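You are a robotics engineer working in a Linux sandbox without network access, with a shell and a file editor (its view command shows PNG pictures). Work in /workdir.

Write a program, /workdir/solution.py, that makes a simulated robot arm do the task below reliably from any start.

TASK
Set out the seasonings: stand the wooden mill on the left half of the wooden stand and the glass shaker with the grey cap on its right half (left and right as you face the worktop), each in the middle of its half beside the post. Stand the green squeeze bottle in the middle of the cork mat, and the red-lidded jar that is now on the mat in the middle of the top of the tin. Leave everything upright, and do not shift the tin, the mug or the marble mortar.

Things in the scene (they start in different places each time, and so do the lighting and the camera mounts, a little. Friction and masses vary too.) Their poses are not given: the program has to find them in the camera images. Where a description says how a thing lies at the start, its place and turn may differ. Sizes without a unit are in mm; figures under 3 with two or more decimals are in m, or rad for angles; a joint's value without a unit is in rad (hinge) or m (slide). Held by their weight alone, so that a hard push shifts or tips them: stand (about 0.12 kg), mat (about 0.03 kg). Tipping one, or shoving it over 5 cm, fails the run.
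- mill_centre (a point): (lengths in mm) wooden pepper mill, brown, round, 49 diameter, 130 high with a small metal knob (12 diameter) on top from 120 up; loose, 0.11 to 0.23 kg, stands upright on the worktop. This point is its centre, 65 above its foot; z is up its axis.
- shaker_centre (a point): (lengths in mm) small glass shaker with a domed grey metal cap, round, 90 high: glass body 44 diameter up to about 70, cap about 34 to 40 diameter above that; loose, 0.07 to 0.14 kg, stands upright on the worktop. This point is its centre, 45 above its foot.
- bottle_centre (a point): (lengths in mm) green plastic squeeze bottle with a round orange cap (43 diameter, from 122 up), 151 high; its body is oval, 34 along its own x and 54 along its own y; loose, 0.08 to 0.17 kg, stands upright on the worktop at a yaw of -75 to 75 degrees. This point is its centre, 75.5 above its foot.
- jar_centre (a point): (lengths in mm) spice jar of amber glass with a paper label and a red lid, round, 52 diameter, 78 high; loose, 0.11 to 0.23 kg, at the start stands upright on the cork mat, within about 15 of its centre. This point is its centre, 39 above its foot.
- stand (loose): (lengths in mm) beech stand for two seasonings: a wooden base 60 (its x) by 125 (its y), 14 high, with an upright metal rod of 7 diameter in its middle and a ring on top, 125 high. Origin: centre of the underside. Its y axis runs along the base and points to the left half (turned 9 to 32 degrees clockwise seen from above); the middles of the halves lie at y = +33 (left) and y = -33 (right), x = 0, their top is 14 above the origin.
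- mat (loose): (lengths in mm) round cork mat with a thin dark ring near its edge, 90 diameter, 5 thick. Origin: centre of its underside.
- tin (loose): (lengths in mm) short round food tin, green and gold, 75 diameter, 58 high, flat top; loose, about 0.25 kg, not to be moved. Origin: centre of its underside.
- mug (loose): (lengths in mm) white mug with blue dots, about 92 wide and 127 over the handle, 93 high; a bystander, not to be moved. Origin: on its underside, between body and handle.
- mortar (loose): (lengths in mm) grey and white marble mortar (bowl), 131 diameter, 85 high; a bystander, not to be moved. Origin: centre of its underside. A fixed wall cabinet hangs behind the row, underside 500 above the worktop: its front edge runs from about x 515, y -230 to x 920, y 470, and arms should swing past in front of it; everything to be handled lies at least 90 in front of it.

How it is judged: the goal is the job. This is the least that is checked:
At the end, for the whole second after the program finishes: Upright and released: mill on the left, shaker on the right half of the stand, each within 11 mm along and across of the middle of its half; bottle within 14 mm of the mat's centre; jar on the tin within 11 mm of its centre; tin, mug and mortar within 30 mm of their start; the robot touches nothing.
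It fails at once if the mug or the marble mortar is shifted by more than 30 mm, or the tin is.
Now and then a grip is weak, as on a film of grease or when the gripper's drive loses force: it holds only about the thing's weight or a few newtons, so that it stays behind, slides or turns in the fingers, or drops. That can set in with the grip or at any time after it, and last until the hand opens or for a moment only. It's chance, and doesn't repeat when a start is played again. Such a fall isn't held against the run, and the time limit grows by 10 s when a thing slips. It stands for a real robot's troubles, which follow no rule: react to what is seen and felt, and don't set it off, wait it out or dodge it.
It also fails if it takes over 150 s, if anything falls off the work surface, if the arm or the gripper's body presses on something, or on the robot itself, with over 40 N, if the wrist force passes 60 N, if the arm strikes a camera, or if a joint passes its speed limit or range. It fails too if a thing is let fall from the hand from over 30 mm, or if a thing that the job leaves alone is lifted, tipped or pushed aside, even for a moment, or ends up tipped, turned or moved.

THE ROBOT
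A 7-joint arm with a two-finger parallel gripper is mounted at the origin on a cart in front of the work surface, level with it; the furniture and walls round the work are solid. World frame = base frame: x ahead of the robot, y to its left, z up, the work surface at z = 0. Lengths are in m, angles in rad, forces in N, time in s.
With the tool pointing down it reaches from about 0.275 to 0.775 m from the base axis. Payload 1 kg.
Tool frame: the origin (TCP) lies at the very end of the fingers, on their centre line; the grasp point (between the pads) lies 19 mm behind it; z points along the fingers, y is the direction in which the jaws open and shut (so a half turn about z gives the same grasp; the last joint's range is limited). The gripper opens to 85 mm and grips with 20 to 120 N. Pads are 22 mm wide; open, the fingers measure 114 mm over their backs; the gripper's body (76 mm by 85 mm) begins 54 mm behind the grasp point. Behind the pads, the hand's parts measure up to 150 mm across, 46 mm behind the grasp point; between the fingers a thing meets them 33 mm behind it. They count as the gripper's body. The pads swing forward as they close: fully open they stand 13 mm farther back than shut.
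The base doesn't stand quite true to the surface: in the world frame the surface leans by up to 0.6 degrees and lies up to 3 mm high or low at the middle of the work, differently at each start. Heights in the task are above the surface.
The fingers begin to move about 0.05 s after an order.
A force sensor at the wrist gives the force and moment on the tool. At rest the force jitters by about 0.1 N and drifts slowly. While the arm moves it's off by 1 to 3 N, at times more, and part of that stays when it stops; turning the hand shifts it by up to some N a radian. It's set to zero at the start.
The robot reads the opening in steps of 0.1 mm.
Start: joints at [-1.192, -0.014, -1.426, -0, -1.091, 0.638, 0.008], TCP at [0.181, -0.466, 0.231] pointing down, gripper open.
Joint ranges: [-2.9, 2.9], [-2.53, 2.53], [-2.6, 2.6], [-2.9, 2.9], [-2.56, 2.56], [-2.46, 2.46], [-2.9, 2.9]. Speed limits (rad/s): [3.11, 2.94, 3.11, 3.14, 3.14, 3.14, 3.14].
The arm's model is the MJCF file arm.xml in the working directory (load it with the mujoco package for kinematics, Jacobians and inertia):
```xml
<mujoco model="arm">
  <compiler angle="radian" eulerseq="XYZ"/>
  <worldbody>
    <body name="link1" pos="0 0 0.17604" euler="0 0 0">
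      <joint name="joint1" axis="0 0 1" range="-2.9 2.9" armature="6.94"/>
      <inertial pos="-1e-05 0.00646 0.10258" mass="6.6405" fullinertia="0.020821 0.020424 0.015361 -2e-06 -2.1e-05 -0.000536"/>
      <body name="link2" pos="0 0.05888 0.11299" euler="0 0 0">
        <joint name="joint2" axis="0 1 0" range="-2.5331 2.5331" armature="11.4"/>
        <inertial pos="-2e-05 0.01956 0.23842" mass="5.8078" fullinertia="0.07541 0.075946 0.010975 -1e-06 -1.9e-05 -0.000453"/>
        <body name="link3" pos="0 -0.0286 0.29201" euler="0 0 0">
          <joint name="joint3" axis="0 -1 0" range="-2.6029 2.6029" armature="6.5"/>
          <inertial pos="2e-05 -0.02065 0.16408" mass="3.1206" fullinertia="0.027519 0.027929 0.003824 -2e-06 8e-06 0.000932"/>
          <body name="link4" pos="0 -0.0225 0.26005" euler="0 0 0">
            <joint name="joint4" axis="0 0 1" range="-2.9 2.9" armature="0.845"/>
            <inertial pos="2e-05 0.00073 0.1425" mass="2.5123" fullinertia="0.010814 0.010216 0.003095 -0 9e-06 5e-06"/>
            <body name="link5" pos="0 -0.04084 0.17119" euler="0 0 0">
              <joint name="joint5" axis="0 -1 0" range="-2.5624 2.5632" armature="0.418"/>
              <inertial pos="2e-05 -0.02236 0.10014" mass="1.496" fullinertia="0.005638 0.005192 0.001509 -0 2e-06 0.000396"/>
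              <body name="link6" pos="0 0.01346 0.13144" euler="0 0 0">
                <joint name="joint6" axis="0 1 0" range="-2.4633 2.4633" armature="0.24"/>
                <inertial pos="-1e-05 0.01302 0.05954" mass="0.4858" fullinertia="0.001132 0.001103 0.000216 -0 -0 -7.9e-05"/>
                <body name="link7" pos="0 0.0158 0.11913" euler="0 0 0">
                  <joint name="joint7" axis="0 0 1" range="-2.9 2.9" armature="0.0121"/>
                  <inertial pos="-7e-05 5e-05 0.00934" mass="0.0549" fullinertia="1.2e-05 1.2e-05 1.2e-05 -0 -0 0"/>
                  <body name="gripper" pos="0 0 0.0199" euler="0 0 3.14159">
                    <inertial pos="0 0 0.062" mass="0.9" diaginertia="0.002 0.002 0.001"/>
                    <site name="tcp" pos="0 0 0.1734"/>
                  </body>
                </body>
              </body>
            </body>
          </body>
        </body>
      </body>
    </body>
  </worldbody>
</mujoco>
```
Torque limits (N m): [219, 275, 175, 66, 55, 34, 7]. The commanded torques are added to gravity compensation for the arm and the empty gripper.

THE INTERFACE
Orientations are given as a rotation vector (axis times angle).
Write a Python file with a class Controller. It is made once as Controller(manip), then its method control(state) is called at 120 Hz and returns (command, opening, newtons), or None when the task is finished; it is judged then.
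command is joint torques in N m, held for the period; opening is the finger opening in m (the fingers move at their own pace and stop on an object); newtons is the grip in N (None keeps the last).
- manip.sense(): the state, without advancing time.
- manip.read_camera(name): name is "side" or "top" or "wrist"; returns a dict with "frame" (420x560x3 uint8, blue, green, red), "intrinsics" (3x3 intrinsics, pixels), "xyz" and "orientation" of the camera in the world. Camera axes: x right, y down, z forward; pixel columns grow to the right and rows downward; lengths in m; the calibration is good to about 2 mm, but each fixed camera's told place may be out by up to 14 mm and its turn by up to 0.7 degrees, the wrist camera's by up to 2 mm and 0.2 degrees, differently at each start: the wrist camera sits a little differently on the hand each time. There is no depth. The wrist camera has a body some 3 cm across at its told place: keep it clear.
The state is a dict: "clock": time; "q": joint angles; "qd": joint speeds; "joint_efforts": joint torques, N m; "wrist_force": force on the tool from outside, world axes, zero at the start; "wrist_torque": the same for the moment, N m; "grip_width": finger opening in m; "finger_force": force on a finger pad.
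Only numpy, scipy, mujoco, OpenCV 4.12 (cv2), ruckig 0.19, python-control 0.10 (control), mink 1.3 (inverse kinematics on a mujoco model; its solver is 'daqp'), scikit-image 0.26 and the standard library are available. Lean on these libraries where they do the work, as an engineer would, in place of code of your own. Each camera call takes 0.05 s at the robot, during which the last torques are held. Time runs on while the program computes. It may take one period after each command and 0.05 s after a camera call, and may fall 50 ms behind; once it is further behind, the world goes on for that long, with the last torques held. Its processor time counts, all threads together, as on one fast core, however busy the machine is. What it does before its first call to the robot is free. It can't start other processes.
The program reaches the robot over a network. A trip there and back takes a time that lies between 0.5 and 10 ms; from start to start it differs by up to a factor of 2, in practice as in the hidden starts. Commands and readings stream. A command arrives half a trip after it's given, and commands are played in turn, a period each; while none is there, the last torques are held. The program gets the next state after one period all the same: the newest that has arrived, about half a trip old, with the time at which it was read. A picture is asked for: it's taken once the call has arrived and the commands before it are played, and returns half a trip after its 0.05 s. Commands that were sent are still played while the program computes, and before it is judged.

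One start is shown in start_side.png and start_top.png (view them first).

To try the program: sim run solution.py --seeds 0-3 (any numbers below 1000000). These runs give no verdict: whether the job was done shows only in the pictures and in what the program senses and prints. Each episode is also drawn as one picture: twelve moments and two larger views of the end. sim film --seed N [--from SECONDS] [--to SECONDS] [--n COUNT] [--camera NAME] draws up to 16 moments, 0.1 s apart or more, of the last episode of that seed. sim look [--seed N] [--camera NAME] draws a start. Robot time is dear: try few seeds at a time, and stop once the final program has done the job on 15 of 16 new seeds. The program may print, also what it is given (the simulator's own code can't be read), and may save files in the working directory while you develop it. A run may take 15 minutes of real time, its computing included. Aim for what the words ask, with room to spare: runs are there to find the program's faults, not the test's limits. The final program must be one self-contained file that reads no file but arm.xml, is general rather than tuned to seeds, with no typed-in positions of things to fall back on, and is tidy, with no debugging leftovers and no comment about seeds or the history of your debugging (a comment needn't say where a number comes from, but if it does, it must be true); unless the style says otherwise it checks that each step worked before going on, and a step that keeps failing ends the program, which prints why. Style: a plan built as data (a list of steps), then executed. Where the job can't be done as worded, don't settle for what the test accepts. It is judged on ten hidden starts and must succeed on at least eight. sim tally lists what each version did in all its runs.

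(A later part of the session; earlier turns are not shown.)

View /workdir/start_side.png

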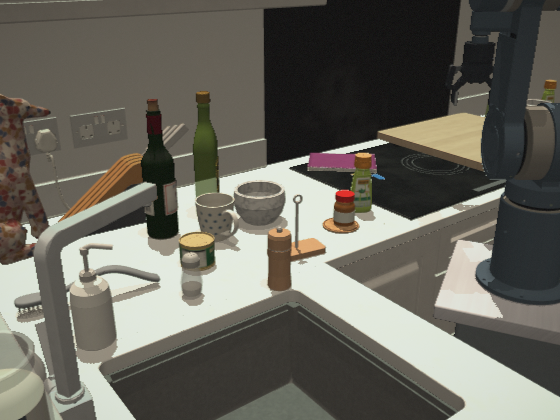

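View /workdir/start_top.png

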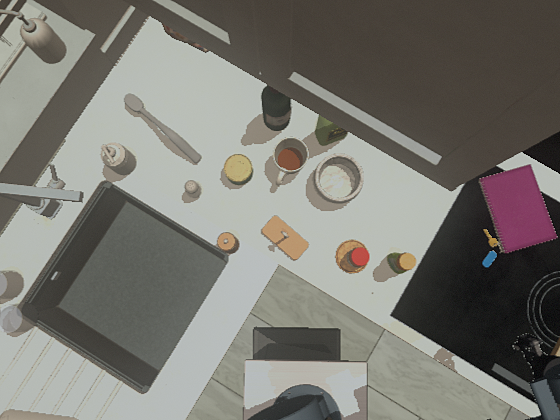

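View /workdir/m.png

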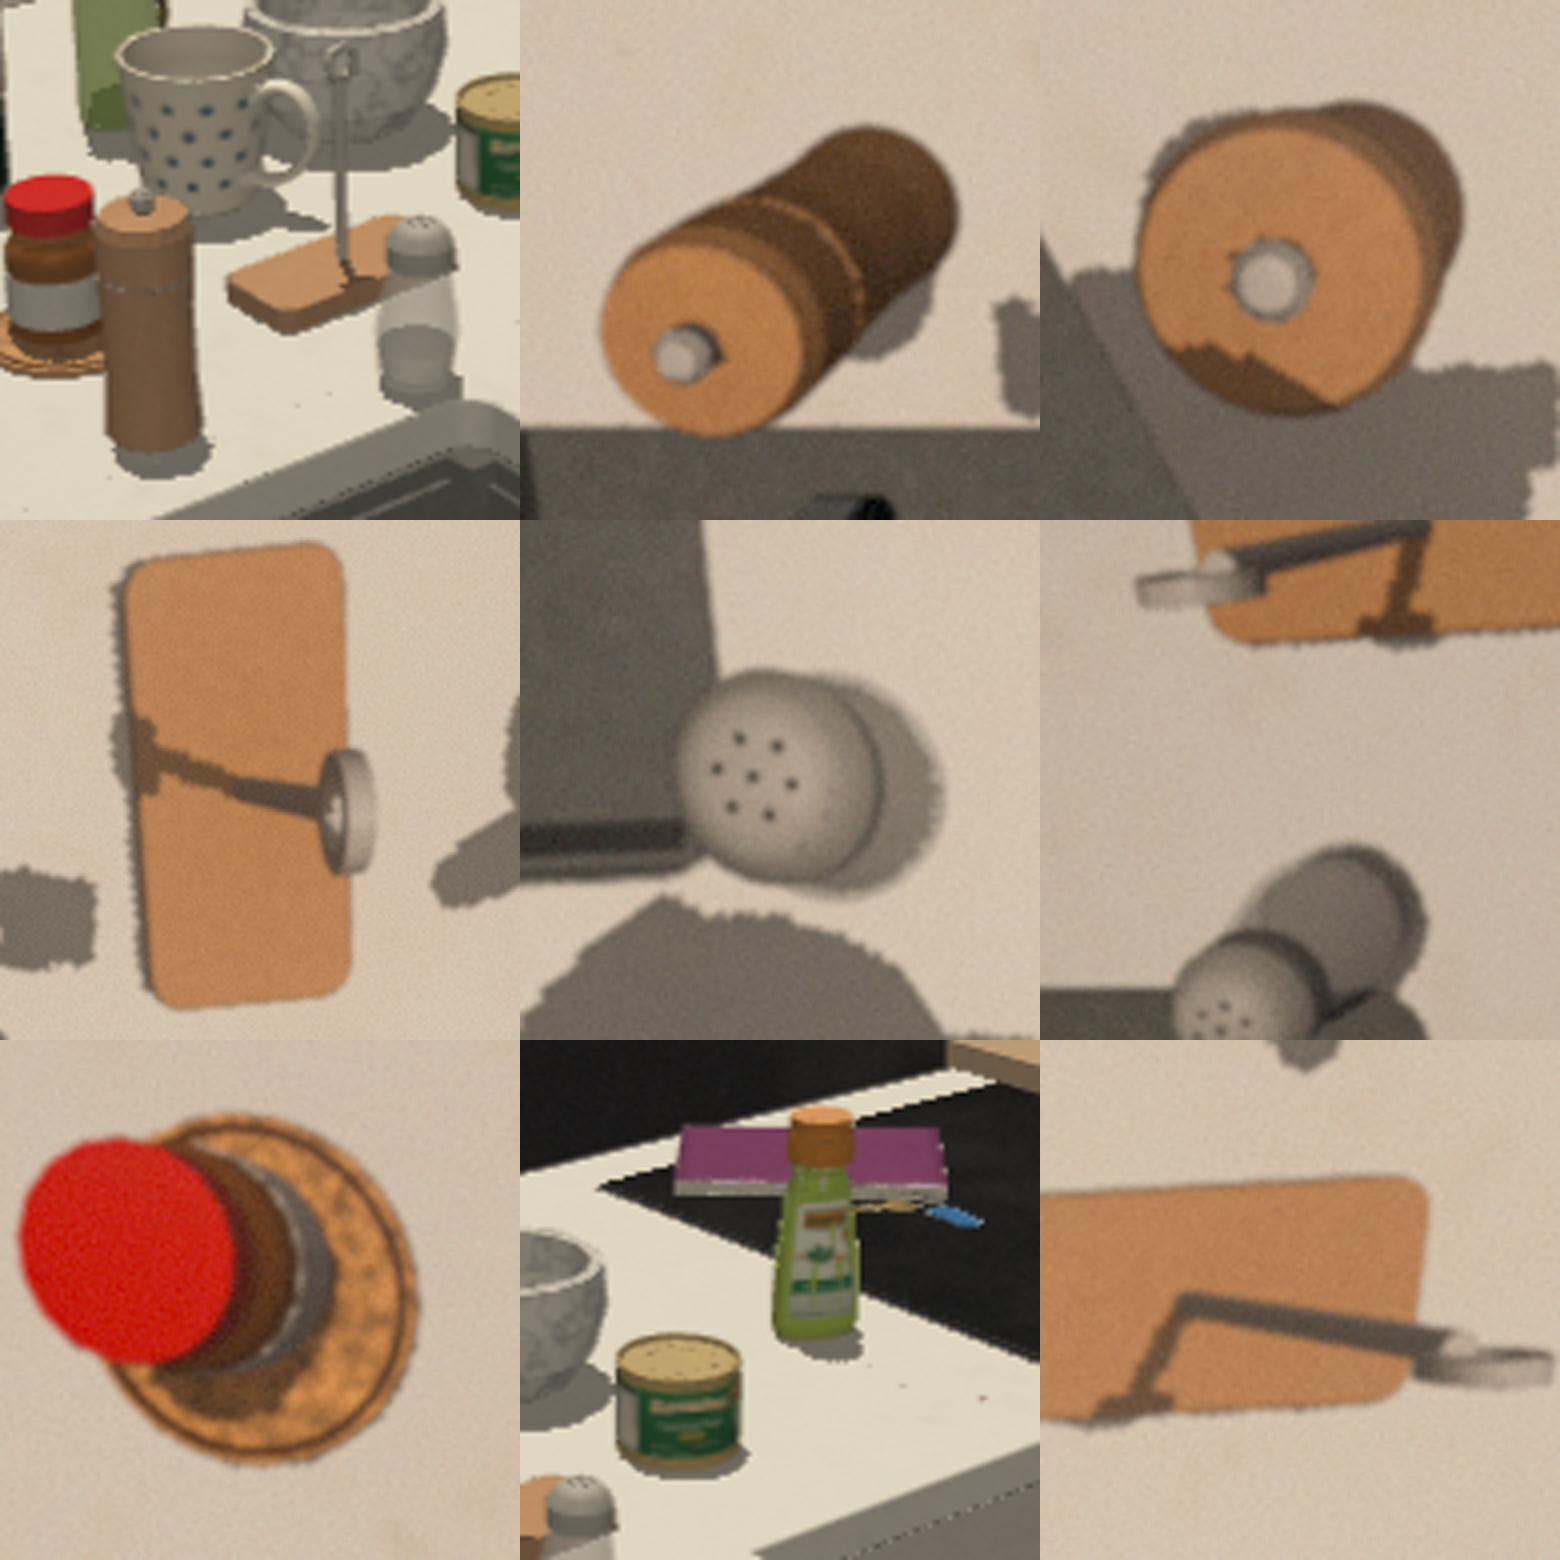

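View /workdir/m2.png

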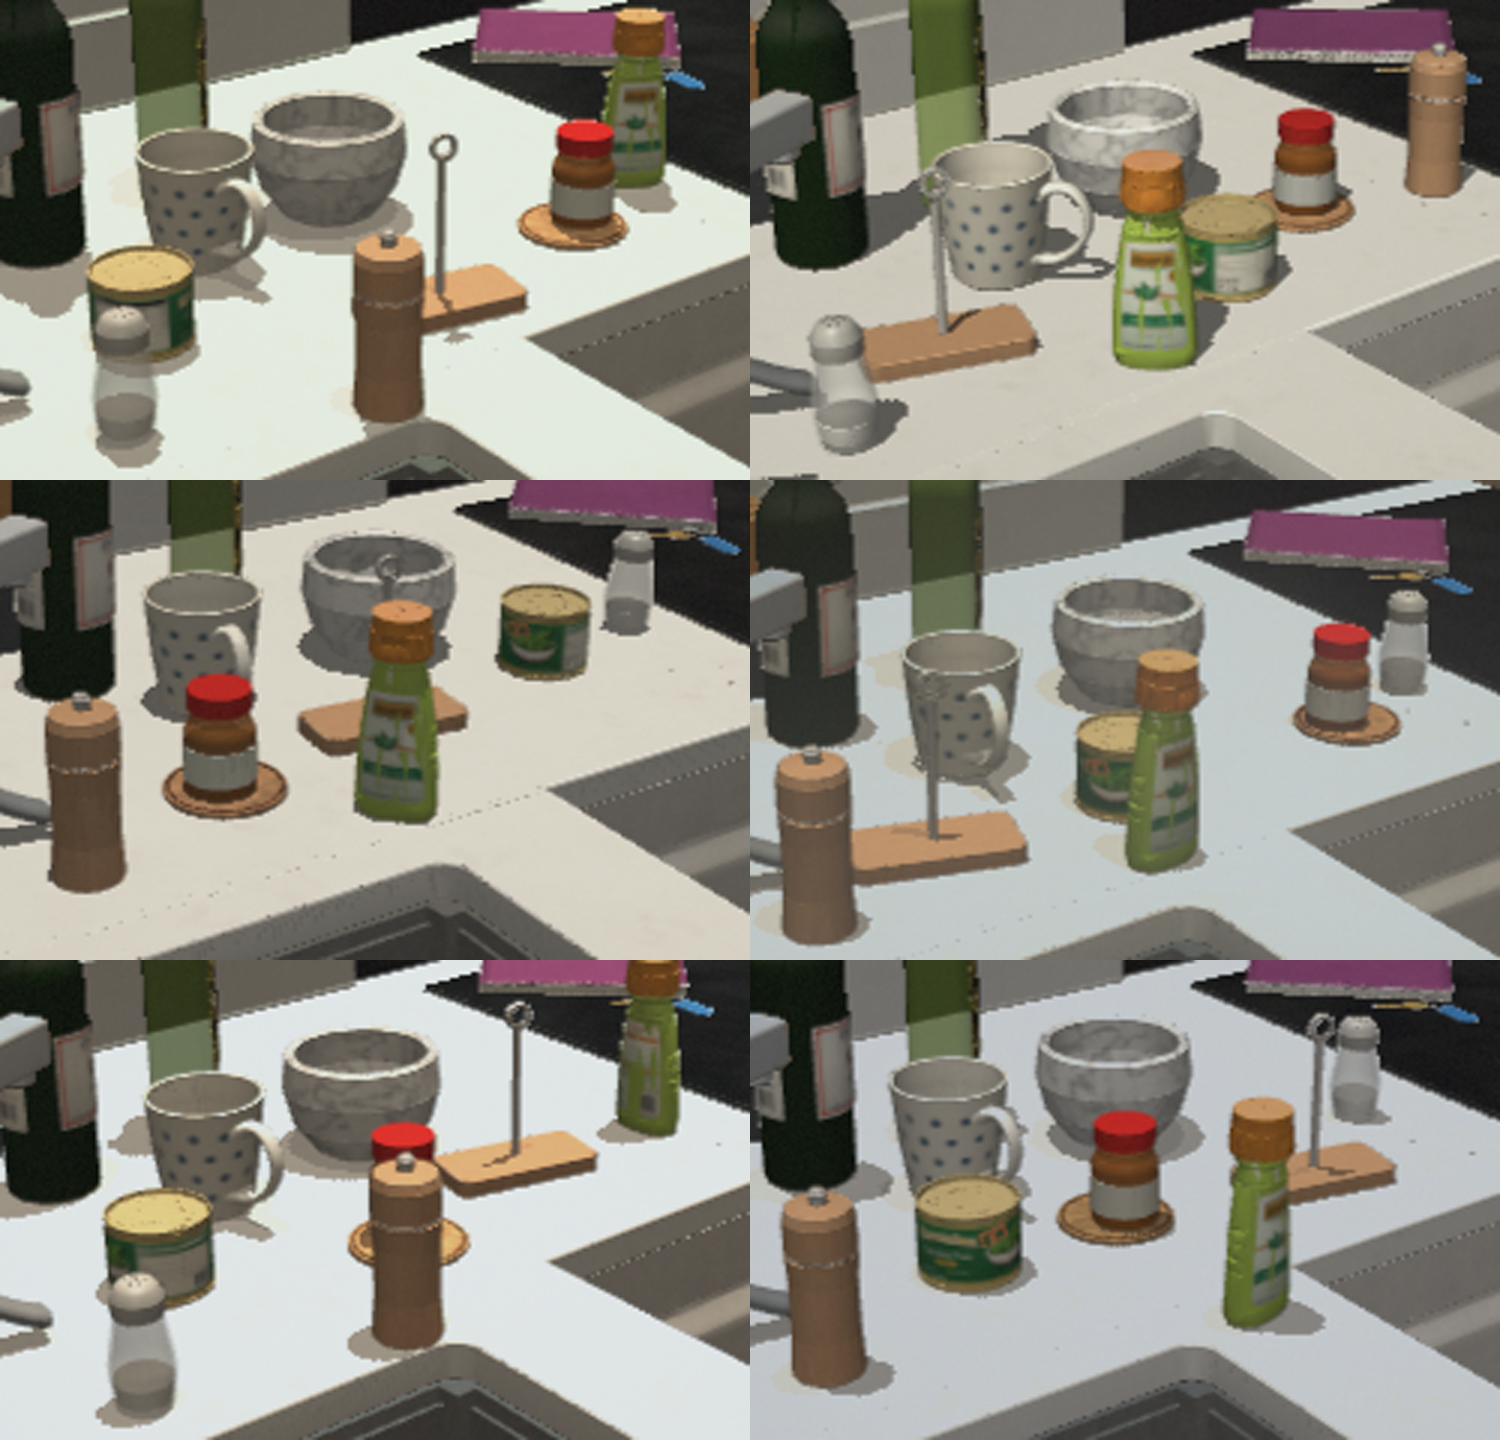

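```bash
cd /workdir; mkdir -p data/top; time (for s in $(seq 1 60); do f=$(sim look --seed $s --camera top | awk '{print $2}'); mv $f data/top/$s.png; done); python -c "
import pickle,cv2,numpy as np
a=pickle.load(open('data/probe0.pkl','rb'))['top']['frame'];b=cv2.imread('data/top/1.png');print(np.abs(a*1.-b).mean(),a[200:205,200],b[200:205,200])
I=[]
for i in range(1,61):
    f=cv2.imread(f'data/top/{i}.png')[130:310,150:450].astype('f');s=f.reshape(-1,3);g=s.sum(1);w=np.median(s[g>np.percentile(g,55)],0)
    I.append(np.clip(f/w*200,0,255).astype('u1'))
cv2.imwrite('m.png',np.vstack([np.hstack(I[i:i+6]) for i in range(0,60,6)]))"
```

View /workdir/m.png

```text
1.2806802721088435 [[ 33  55  76]
 [ 25  50  72]
 [ 64  81  99]
 [135 152 161]
 [179 198 204]] [[ 31  54  75]
 [ 26  47  70]
 [ 67  85 101]
 [133 152 160]
 [179 197 204]]

real	1m34.329s
user	0m1.640s
sys	0m0.448s
```

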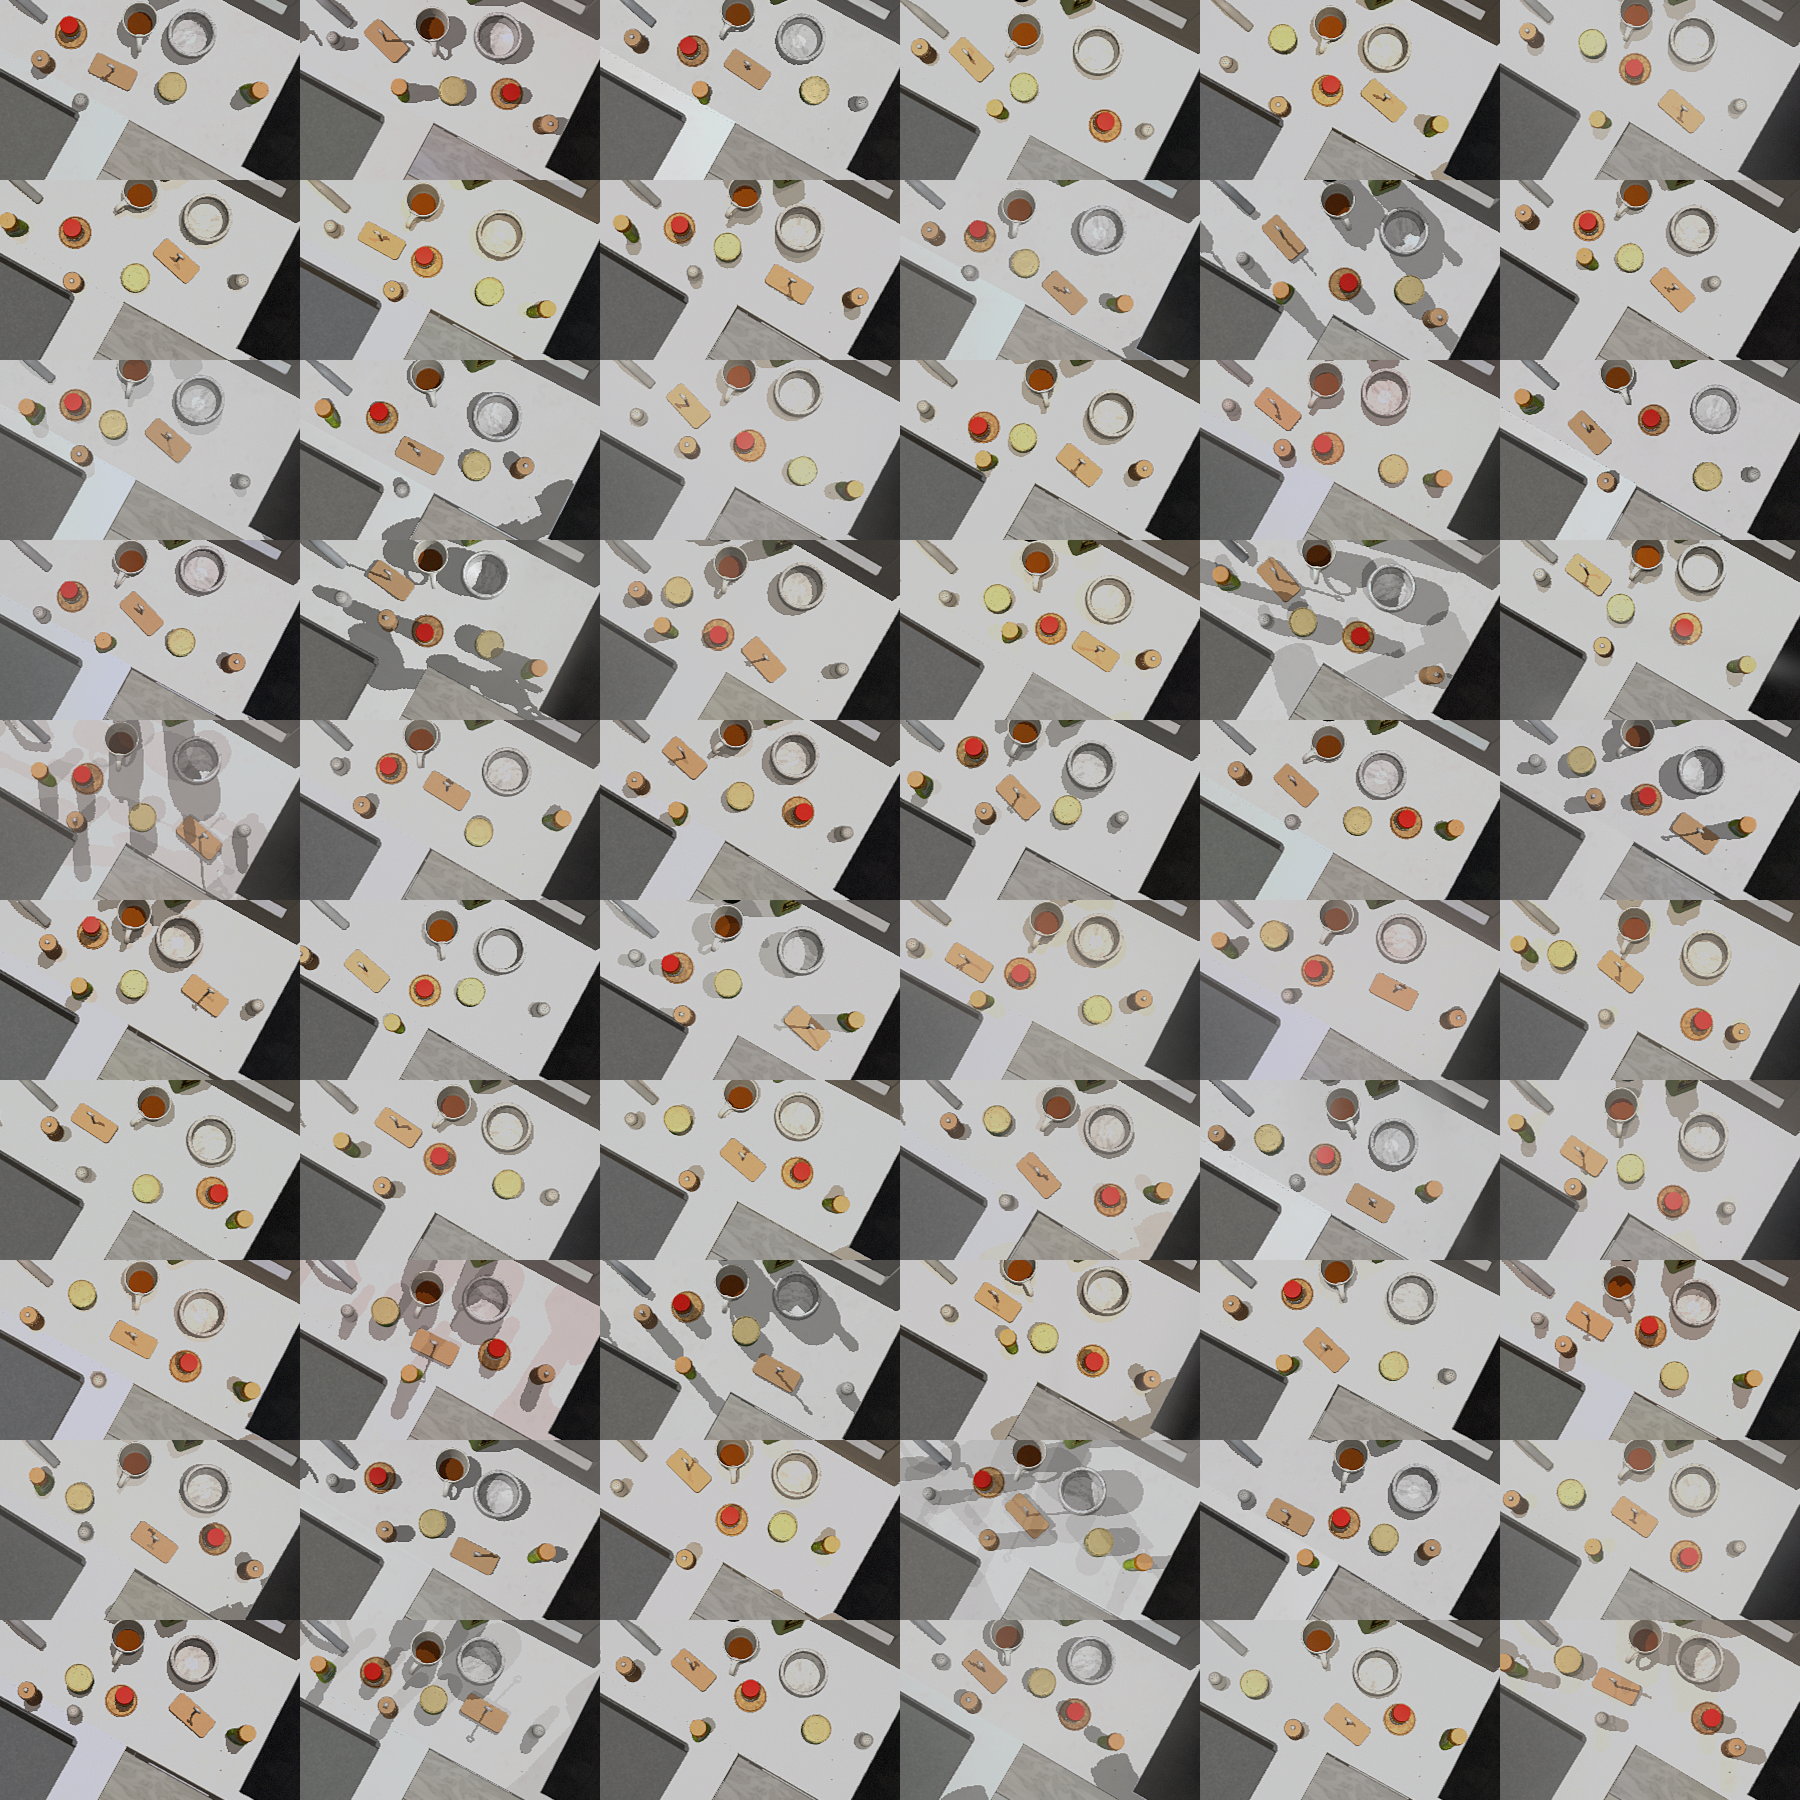

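```bash
cd /workdir; cat > dev/vis.py <<'E'
from dataclasses import dataclass

import cv2
import numpy as np
from scipy.ndimage import map_coordinates, maximum_filter
from scipy.optimize import minimize
from scipy.spatial.transform import Rotation

# ---------------------------------------------------------------- the scene

CABINET = np.array([[0.515, -0.230], [0.920, 0.470]])  # its front edge
ALONG = (CABINET[1] - CABINET[0]) / np.linalg.norm(CABINET[1] - CABINET[0])
FORWARD = np.array([-ALONG[1], ALONG[0]])
REACH = (0.275, 0.775)


@dataclass(frozen=True)
class Shape:
    height: float
    radius: float  # of the circle round its footprint
    face_z: float  # height of the outline that is seen from above
    face: tuple  # that outline: half length, half width, corner radius
    colours: tuple  # (colour, inner radius, outer radius, share expected there)
    grip_width: float = 0.0
    grip_z: float = 0.0  # height of the finger tips above its foot


def circle(radius):
    return radius, radius, radius


SHAPES = {
    "jar": Shape(0.078, 0.026, 0.078, circle(0.0225), (("red", 0, 0.018, 0.9),), 0.052, 0.038),
    "mat": Shape(0.005, 0.045, 0.005, circle(0.045), (("wood", 0.030, 0.042, 0.7),)),
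    "tin": Shape(0.058, 0.0375, 0.058, circle(0.0375), (("gold", 0, 0.032, 0.9),)),
    "stand": Shape(0.014, 0.066, 0.014, (0.0625, 0.030, 0.008), (("wood", 0, 0.027, 0.6),)),
    "mortar": Shape(0.085, 0.066, 0.085, circle(0.0645), (("grey", 0, 0.060, 0.9),)),
    "mug": Shape(0.093, 0.046, 0.093, circle(0.045), (("grey", 0.040, 0.046, 0.7),)),
    "bottle": Shape(0.151, 0.027, 0.151, circle(0.021),
                    (("orange", 0, 0.017, 0.9), ("dull", 0, 0.005, 0.0)), 0.043, 0.113),
    "mill": Shape(0.130, 0.0245, 0.120, circle(0.0225),
                  (("wood", 0.010, 0.018, 0.8), ("dull", 0, 0.005, 0.6)), 0.049, 0.087),
    "shaker": Shape(0.090, 0.022, 0.075, circle(0.0185), (("grey", 0, 0.016, 0.9),), 0.044, 0.048),
}


def unit(angle):
    return np.stack([np.cos(angle), np.sin(angle)], -1)


def ramp(x, zero, one):
    return np.clip((x - zero) / (one - zero), 0, 1)


def grid(centre, half, step):
    """Points of a rectangle on the worktop; x grows with the row, y with the column."""
    nx, ny = np.round(np.broadcast_to(half, 2) / step).astype(int)
    return centre + step * np.moveaxis(np.mgrid[-nx:nx + 1, -ny:ny + 1], 0, -1)


# ---------------------------------------------------------------- vision


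def outline(face, yaw, count=96):
    """Points and outward normals of a rounded rectangle (or circle) about the origin."""
    length, width, corner = face
    if length == corner:
        normals = unit(np.linspace(0, 2 * np.pi, count, endpoint=False))
        return corner * normals, normals
    points, normals = [], []
    for axis, (offset, span) in enumerate([(length, width), (width, length)]):
        along = np.linspace(corner - span, span - corner, count // 4)
        for sign in (-1, 1):
            normal = sign * unit(yaw + axis * np.pi / 2)
            points.append(offset * normal + np.outer(along, [-normal[1], normal[0]]))
            normals.append(np.tile(normal, (len(along), 1)))
    return np.vstack(points), np.vstack(normals)


def doubled(normals):
    """A direction as (cos, sin) of twice its angle, which makes its sign irrelevant."""
    return normals[:, 0] ** 2 - normals[:, 1] ** 2, 2 * normals[:, 0] * normals[:, 1]


class View:
    """A camera picture, white-balanced on the worktop."""

    def __init__(self, shot):
        self.xyz = np.asarray(shot["xyz"])
        self.projection = shot["intrinsics"] @ Rotation.from_rotvec(shot["orientation"]).as_matrix().T
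        sample = shot["frame"][::6, ::6].reshape(-1, 3).astype(np.float32)
        level = sample.min(1)
        white = np.median(sample[level >= np.percentile(level, 80)], 0)
        self.image = shot["frame"].astype(np.float32) / np.maximum(white, 1)

    def plan(self, points, z):
        """The picture as it falls on a grid of points at height z."""
        matrix = self.projection
        pixels = (points - self.xyz[:2]) @ matrix[:, :2].T + (z - self.xyz[2]) * matrix[:, 2]
        pixels = (pixels[..., :2] / pixels[..., 2:]).astype(np.float32)
        return cv2.remap(self.image, pixels, None, cv2.INTER_LINEAR, borderMode=cv2.BORDER_REPLICATE)


def edge_field(image, soft):
    """Edge direction (doubled angle) of a plan view; strong edges count as 1."""
    image = cv2.GaussianBlur(np.log(image + 0.15), (0, 0), 0.8)
    gx = cv2.Sobel(image, cv2.CV_32F, 0, 1, scale=1 / 8)
    gy = cv2.Sobel(image, cv2.CV_32F, 1, 0, scale=1 / 8)
    xx, yy, xy = (cv2.transform(g, np.ones((1, 3))) for g in (gx * gx, gy * gy, gx * gy))
    strength = xx + yy + soft ** 2
    return (xx - yy) / strength, 2 * xy / strength


def colour_share(image, colour):
    """How far each pixel has the named colour, from 0 to 1, in light or in shadow."""
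    hue, saturation, _ = cv2.split(cv2.cvtColor(image, cv2.COLOR_BGR2HSV))
    if colour == "grey":
        return ramp(saturation, 0.32, 0.2)
    if colour == "dull":
        return ramp(cv2.dilate(saturation, np.ones((9, 9))) - saturation, 0.1, 0.22)
    low, high = {"red": (-20, 9), "wood": (14, 46), "orange": (18, 54), "gold": (39, 72)}[colour]
    hue = (hue + 60) % 360 - 60
    return ramp(saturation, 0.14, 0.24) * ramp(hue, low - 6, low) * ramp(hue, high + 6, high)


def correlate(field, offsets, weights, step):
    """At each grid point, the mean of weights * field over the given offsets."""
    cells = np.round(offsets / step).astype(int)
    size = np.abs(cells).max()
    kernel = np.zeros((2 * size + 1, 2 * size + 1), np.float32)
    np.add.at(kernel, tuple((cells + size).T), weights / len(cells))
    return cv2.filter2D(field, -1, kernel, borderType=cv2.BORDER_CONSTANT)


def match(view, shape, points, base, yaws):
    """Score from 0 to 1, and best yaw, for a shape standing at height base on each grid point."""
    step = points[1, 0, 0] - points[0, 0, 0]
    image = view.plan(points, base + shape.face_z)
    field = edge_field(image, 0.04)
    scores = []
    for yaw in yaws:
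        offsets, normals = outline(shape.face, yaw, 200)
        scores.append(sum(correlate(f, offsets, w, step) for f, w in zip(field, doubled(normals))))
    score = np.max(scores, 0).clip(0)
    for colour, inner, outer, expected in shape.colours:
        offsets = grid(0, outer, step).reshape(-1, 2)
        radii = np.linalg.norm(offsets, axis=1)
        share = correlate(colour_share(image, colour), offsets[(radii >= inner) & (radii <= outer)], 1, step)
        score *= ramp(share, 0, expected) if expected else ramp(share, 0.6, 0.1)
    return score, np.asarray(yaws)[np.argmax(scores, 0)]


def peaks(score, count):
    """Grid indices of the highest local maxima, the best first."""
    found = np.argwhere((score == maximum_filter(score, 15)) & (score > 0))
    return [tuple(i) for i in found[np.argsort(-score[tuple(found.T)])[:count]]]
E
cat > dev/t_top.py <<'E'
import sys,pickle,time;sys.path.insert(0,'dev')
from vis import *
cv2.setNumThreads(1)
shot=pickle.load(open('data/probe0.pkl','rb'))['top'];ref=cv2.imread('data/top/1.png',0)
out=[];S=[]
for s in range(1,61):
    f=cv2.imread(f'data/top/{s}.png');g=cv2.cvtColor(f,6)
    m=cv2.matchTemplate(g,ref[250:330,170:330],cv2.TM_CCOEFF_NORMED);l=cv2.minMaxLoc(m)[3]
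    f=cv2.warpAffine(f,np.float32([[1,0,170-l[0]],[0,1,250-l[1]]]),(560,420))
    t=time.process_time()
    v=View(dict(shot,frame=f));P=grid(np.array([.53,.06]),np.array([.27,.47]),.002)
    w=(P-CABINET[0])@FORWARD;r=np.linalg.norm(P,axis=-1)
    free=np.ones(w.shape,bool);im=np.clip(v.plan(P,.06)*200,0,255).astype('u1');row=[];pos={}
    for n,sh in SHAPES.items():
        sc,yw=match(v,sh,P,0,np.radians(np.arange(20,100,6)) if n=='stand' else [0])
        ok=(w>-.06)&(w<.13) if n in('mug','mortar') else (w>.04)&(w<.36)
        ok&=r<.76
        for k,p in pos.items():
            d=np.linalg.norm(P-p,axis=-1)
            ok&=(d<.035) if (n,k)==('mat','jar') else d>.8*(SHAPES[k].face[1]+sh.face[1])+.01
        sc=sc*ok;pk=peaks(sc,2);pos[n]=P[pk[0]];row+=[sc[pk[0]],sc[pk[1]] if len(pk)>1 else 0]
        cv2.circle(im,(int(pk[0][1]),int(pk[0][0])),int(sh.radius/.002),(255,0,0));cv2.putText(im,n[:3],(int(pk[0][1])+10,int(pk[0][0])-10),0,.4,(255,0,0))
    print(s,' '.join('%.2f/%.2f '%tuple(row[i:i+2]) for i in range(0,18,2)),'%.2f'%(time.process_time()-t))
    out.append(cv2.resize(im[20:230,50:430],None,fx=.8,fy=.8,interpolation=cv2.INTER_AREA))
print(list(SHAPES))
cv2.imwrite('m.png',np.vstack([np.hstack(out[i:i+6]) for i in range(0,60,6)]))
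E
python dev/t_top.py
```

View /workdir/m.png

```text
1 0.91/0.00  0.96/0.00  0.87/0.12  0.92/0.46  0.72/0.30  0.84/0.60  0.83/0.55  0.87/0.24  0.71/0.67  0.39
2 0.90/0.01  0.95/0.00  0.80/0.06  0.91/0.43  0.71/0.57  0.78/0.45  0.82/0.58  0.80/0.06  0.81/0.58  0.36
3 0.87/0.00  0.96/0.00  0.87/0.05  0.93/0.26  0.78/0.26  0.75/0.34  0.84/0.59  0.83/0.05  0.66/0.33  0.34
4 0.88/0.00  0.97/0.00  0.86/0.27  0.91/0.36  0.78/0.26  0.75/0.27  0.84/0.60  0.81/0.04  0.73/0.33  0.35
5 0.89/0.00  0.95/0.00  0.84/0.33  0.88/0.42  0.76/0.25  0.67/0.37  0.78/0.59  0.85/0.18  0.82/0.36  0.33
6 0.85/0.00  0.95/0.00  0.78/0.20  0.86/0.35  0.56/0.25  0.68/0.51  0.81/0.49  0.79/0.23  0.79/0.32  0.36
7 0.87/0.00  0.97/0.00  0.89/0.29  0.91/0.32  0.84/0.27  0.83/0.25  0.78/0.57  0.86/0.01  0.64/0.39  0.33
8 0.86/0.00  0.95/0.00  0.88/0.26  0.90/0.54  0.69/0.24  0.71/0.26  0.79/0.62  0.84/0.18  0.70/0.35  0.35
9 0.89/0.00  0.94/0.00  0.85/0.12  0.89/0.33  0.67/0.62  0.74/0.43  0.78/0.53  0.85/0.21  0.76/0.45  0.33
10 0.89/0.00  0.94/0.00  0.84/0.06  0.90/0.46  0.74/0.26  0.69/0.26  0.82/0.57  0.85/0.03  0.76/0.39  0.34
11 0.94/0.00  0.97/0.00  0.80/0.05  0.92/0.36  0.59/0.33  0.78/0.40  0.80/0.45  0.82/0.12  0.83/0.51  0.36
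12 0.89/0.00  0.94/0.00  0.86/0.23  0.89/0.27  0.79/0.26  0.72/0.25  0.77/0.58  0.81/0.16  0.82/0.35  0.32
13 0.91/0.00  0.96/0.00  0.88/0.08  0.89/0.35  0.77/0.26  0.70/0.28  0.79/0.64  0.85/0.02  0.62/0.38  0.36
14 0.89/0.00  0.96/0.00  0.86/0.07  0.91/0.28  0.82/0.24  0.79/0.37  0.83/0.49  0.85/0.17  0.81/0.54  0.33
15 0.81/0.00  0.95/0.00  0.54/0.30  0.84/0.30  0.72/0.26  0.73/0.33  0.83/0.60  0.81/0.01  0.77/0.39  0.33
16 0.90/0.00  0.95/0.00  0.86/0.26  0.89/0.32  0.76/0.26  0.68/0.53  0.77/0.53  0.82/0.29  0.71/0.40  0.36
17 0.89/0.00  0.96/0.00  0.87/0.09  0.88/0.44  0.71/0.26  0.83/0.54  0.83/0.59  0.88/0.24  0.82/0.59  0.34
18 0.93/0.00  0.96/0.00  0.90/0.16  0.91/0.38  0.75/0.23  0.70/0.30  0.78/0.61  0.84/0.02  0.70/0.33  0.34
19 0.85/0.00  0.95/0.00  0.86/0.03  0.91/0.49  0.79/0.27  0.71/0.33  0.80/0.52  0.84/0.12  0.77/0.37  0.33
20 0.93/0.01  0.95/0.00  0.80/0.07  0.81/0.40  0.56/0.32  0.78/0.51  0.80/0.52  0.76/0.06  0.62/0.52  0.33
21 0.91/0.00  0.93/0.00  0.80/0.08  0.87/0.27  0.68/0.59  0.68/0.52  0.80/0.43  0.80/0.40  0.83/0.59  0.35
22 0.88/0.00  0.95/0.00  0.82/0.26  0.90/0.50  0.71/0.26  0.62/0.40  0.75/0.52  0.86/0.07  0.69/0.33  0.35
23 0.94/0.01  0.94/0.00  0.82/0.10  0.85/0.39  0.67/0.40  0.64/0.38  0.78/0.56  0.77/0.10  0.66/0.46  0.33
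24 0.92/0.00  0.94/0.00  0.67/0.29  0.84/0.27  0.76/0.27  0.79/0.51  0.78/0.56  0.84/0.01  0.66/0.51  0.33
25 0.91/0.00  0.95/0.00  0.82/0.07  0.72/0.32  0.60/0.29  0.60/0.42  0.81/0.52  0.76/0.08  0.57/0.43  0.35
26 0.92/0.00  0.94/0.00  0.86/0.12  0.90/0.38  0.81/0.31  0.81/0.35  0.80/0.56  0.86/0.19  0.83/0.36  0.33
27 0.90/0.00  0.96/0.00  0.87/0.11  0.91/0.24  0.68/0.28  0.71/0.62  0.78/0.55  0.85/0.18  0.77/0.49  0.37
28 0.90/0.00  0.97/0.00  0.87/0.17  0.88/0.34  0.75/0.30  0.80/0.54  0.81/0.60  0.85/0.15  0.74/0.51  0.33
29 0.92/0.00  0.96/0.00  0.93/0.13  0.93/0.44  0.74/0.27  0.77/0.36  0.83/0.59  0.85/0.08  0.83/0.34  0.34
30 0.93/0.00  0.94/0.00  0.82/0.08  0.87/0.43  0.69/0.43  0.75/0.30  0.80/0.61  0.80/0.04  0.73/0.58  0.34
31 0.80/0.00  0.92/0.00  0.84/0.19  0.90/0.36  0.71/0.30  0.70/0.55  0.80/0.56  0.81/0.23  0.70/0.50  0.34
32 0.91/0.01  0.95/0.00  0.83/0.29  0.86/0.41  0.80/0.26  0.68/0.23  0.86/0.58  0.80/0.03  0.76/0.35  0.35
33 0.92/0.04  0.94/0.00  0.83/0.30  0.83/0.38  0.60/0.37  0.65/0.30  0.79/0.59  0.81/0.03  0.78/0.47  0.36
34 0.89/0.00  0.95/0.00  0.83/0.17  0.91/0.29  0.66/0.28  0.72/0.61  0.79/0.47  0.83/0.33  0.69/0.42  0.32
35 0.89/0.00  0.94/0.00  0.85/0.08  0.90/0.35  0.75/0.32  0.77/0.31  0.82/0.56  0.86/0.20  0.68/0.65  0.32
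36 0.89/0.00  0.96/0.00  0.85/0.14  0.87/0.35  0.69/0.29  0.65/0.55  0.81/0.51  0.85/0.13  0.77/0.45  0.34
37 0.89/0.01  0.96/0.00  0.88/0.29  0.92/0.36  0.78/0.28  0.73/0.29  0.82/0.59  0.86/0.29  0.81/0.34  0.33
38 0.92/0.00  0.96/0.00  0.83/0.11  0.90/0.43  0.81/0.30  0.80/0.27  0.82/0.59  0.86/0.12  0.73/0.44  0.36
39 0.88/0.00  0.96/0.00  0.84/0.35  0.90/0.41  0.71/0.26  0.82/0.27  0.78/0.64  0.84/0.24  0.83/0.42  0.33
40 0.90/0.00  0.96/0.00  0.89/0.11  0.88/0.39  0.79/0.31  0.81/0.33  0.83/0.58  0.84/0.15  0.73/0.37  0.36
41 0.85/0.00  0.96/0.00  0.85/0.07  0.89/0.31  0.81/0.29  0.77/0.52  0.81/0.62  0.83/0.02  0.62/0.34  0.33
42 0.82/0.00  0.95/0.00  0.84/0.10  0.87/0.30  0.61/0.58  0.69/0.49  0.79/0.52  0.86/0.11  0.68/0.58  0.33
43 0.86/0.00  0.96/0.00  0.86/0.32  0.93/0.41  0.80/0.26  0.75/0.30  0.80/0.57  0.84/0.21  0.89/0.38  0.34
44 0.92/0.00  0.94/0.00  0.79/0.17  0.85/0.56  0.63/0.32  0.75/0.26  0.82/0.52  0.86/0.13  0.79/0.52  0.32
45 0.93/0.01  0.96/0.00  0.82/0.05  0.77/0.29  0.70/0.38  0.75/0.36  0.79/0.50  0.80/0.11  0.77/0.52  0.36
46 0.91/0.00  0.96/0.00  0.83/0.20  0.93/0.49  0.82/0.29  0.81/0.36  0.78/0.36  0.80/0.52  0.69/0.37  0.35
47 0.87/0.01  0.97/0.00  0.88/0.12  0.94/0.35  0.78/0.28  0.75/0.23  0.81/0.59  0.84/0.13  0.64/0.43  0.33
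48 0.89/0.00  0.95/0.00  0.85/0.12  0.91/0.38  0.67/0.59  0.64/0.41  0.78/0.61  0.84/0.16  0.83/0.54  0.33
49 0.91/0.00  0.96/0.00  0.87/0.12  0.88/0.44  0.79/0.31  0.72/0.42  0.80/0.47  0.85/0.33  0.79/0.43  0.35
50 0.90/0.00  0.94/0.00  0.86/0.07  0.91/0.43  0.74/0.32  0.78/0.51  0.80/0.61  0.82/0.09  0.77/0.55  0.33
51 0.86/0.00  0.96/0.00  0.86/0.32  0.91/0.29  0.69/0.26  0.69/0.34  0.74/0.60  0.84/0.30  0.77/0.42  0.35
52 0.91/0.00  0.93/0.00  0.85/0.07  0.82/0.48  0.59/0.37  0.65/0.30  0.79/0.67  0.83/0.10  0.78/0.49  0.32
53 0.92/0.00  0.95/0.00  0.88/0.05  0.91/0.42  0.65/0.27  0.73/0.70  0.84/0.55  0.83/0.14  0.76/0.49  0.36
54 0.86/0.00  0.93/0.00  0.83/0.16  0.85/0.43  0.72/0.28  0.67/0.48  0.83/0.49  0.84/0.39  0.68/0.38  0.33
55 0.89/0.00  0.97/0.00  0.88/0.13  0.90/0.38  0.74/0.70  0.78/0.63  0.83/0.58  0.84/0.15  0.75/0.41  0.32
56 0.93/0.00  0.94/0.00  0.85/0.28  0.82/0.52  0.61/0.29  0.70/0.39  0.79/0.64  0.84/0.10  0.84/0.63  0.34
57 0.89/0.01  0.95/0.00  0.88/0.15  0.91/0.42  0.72/0.25  0.78/0.29  0.79/0.58  0.82/0.16  0.80/0.33  0.34
58 0.90/0.00  0.92/0.00  0.79/0.05  0.92/0.34  0.71/0.65  0.74/0.27  0.81/0.61  0.79/0.03  0.70/0.58  0.33
59 0.90/0.00  0.95/0.00  0.82/0.36  0.90/0.23  0.73/0.27  0.65/0.31  0.70/0.61  0.86/0.01  0.82/0.48  0.33
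60 0.93/0.00  0.96/0.00  0.86/0.16  0.87/0.44  0.63/0.44  0.74/0.24  0.77/0.56  0.85/0.10  0.80/0.66  0.34
['jar', 'mat', 'tin', 'stand', 'mortar', 'mug', 'bottle', 'mill', 'shaker']
```

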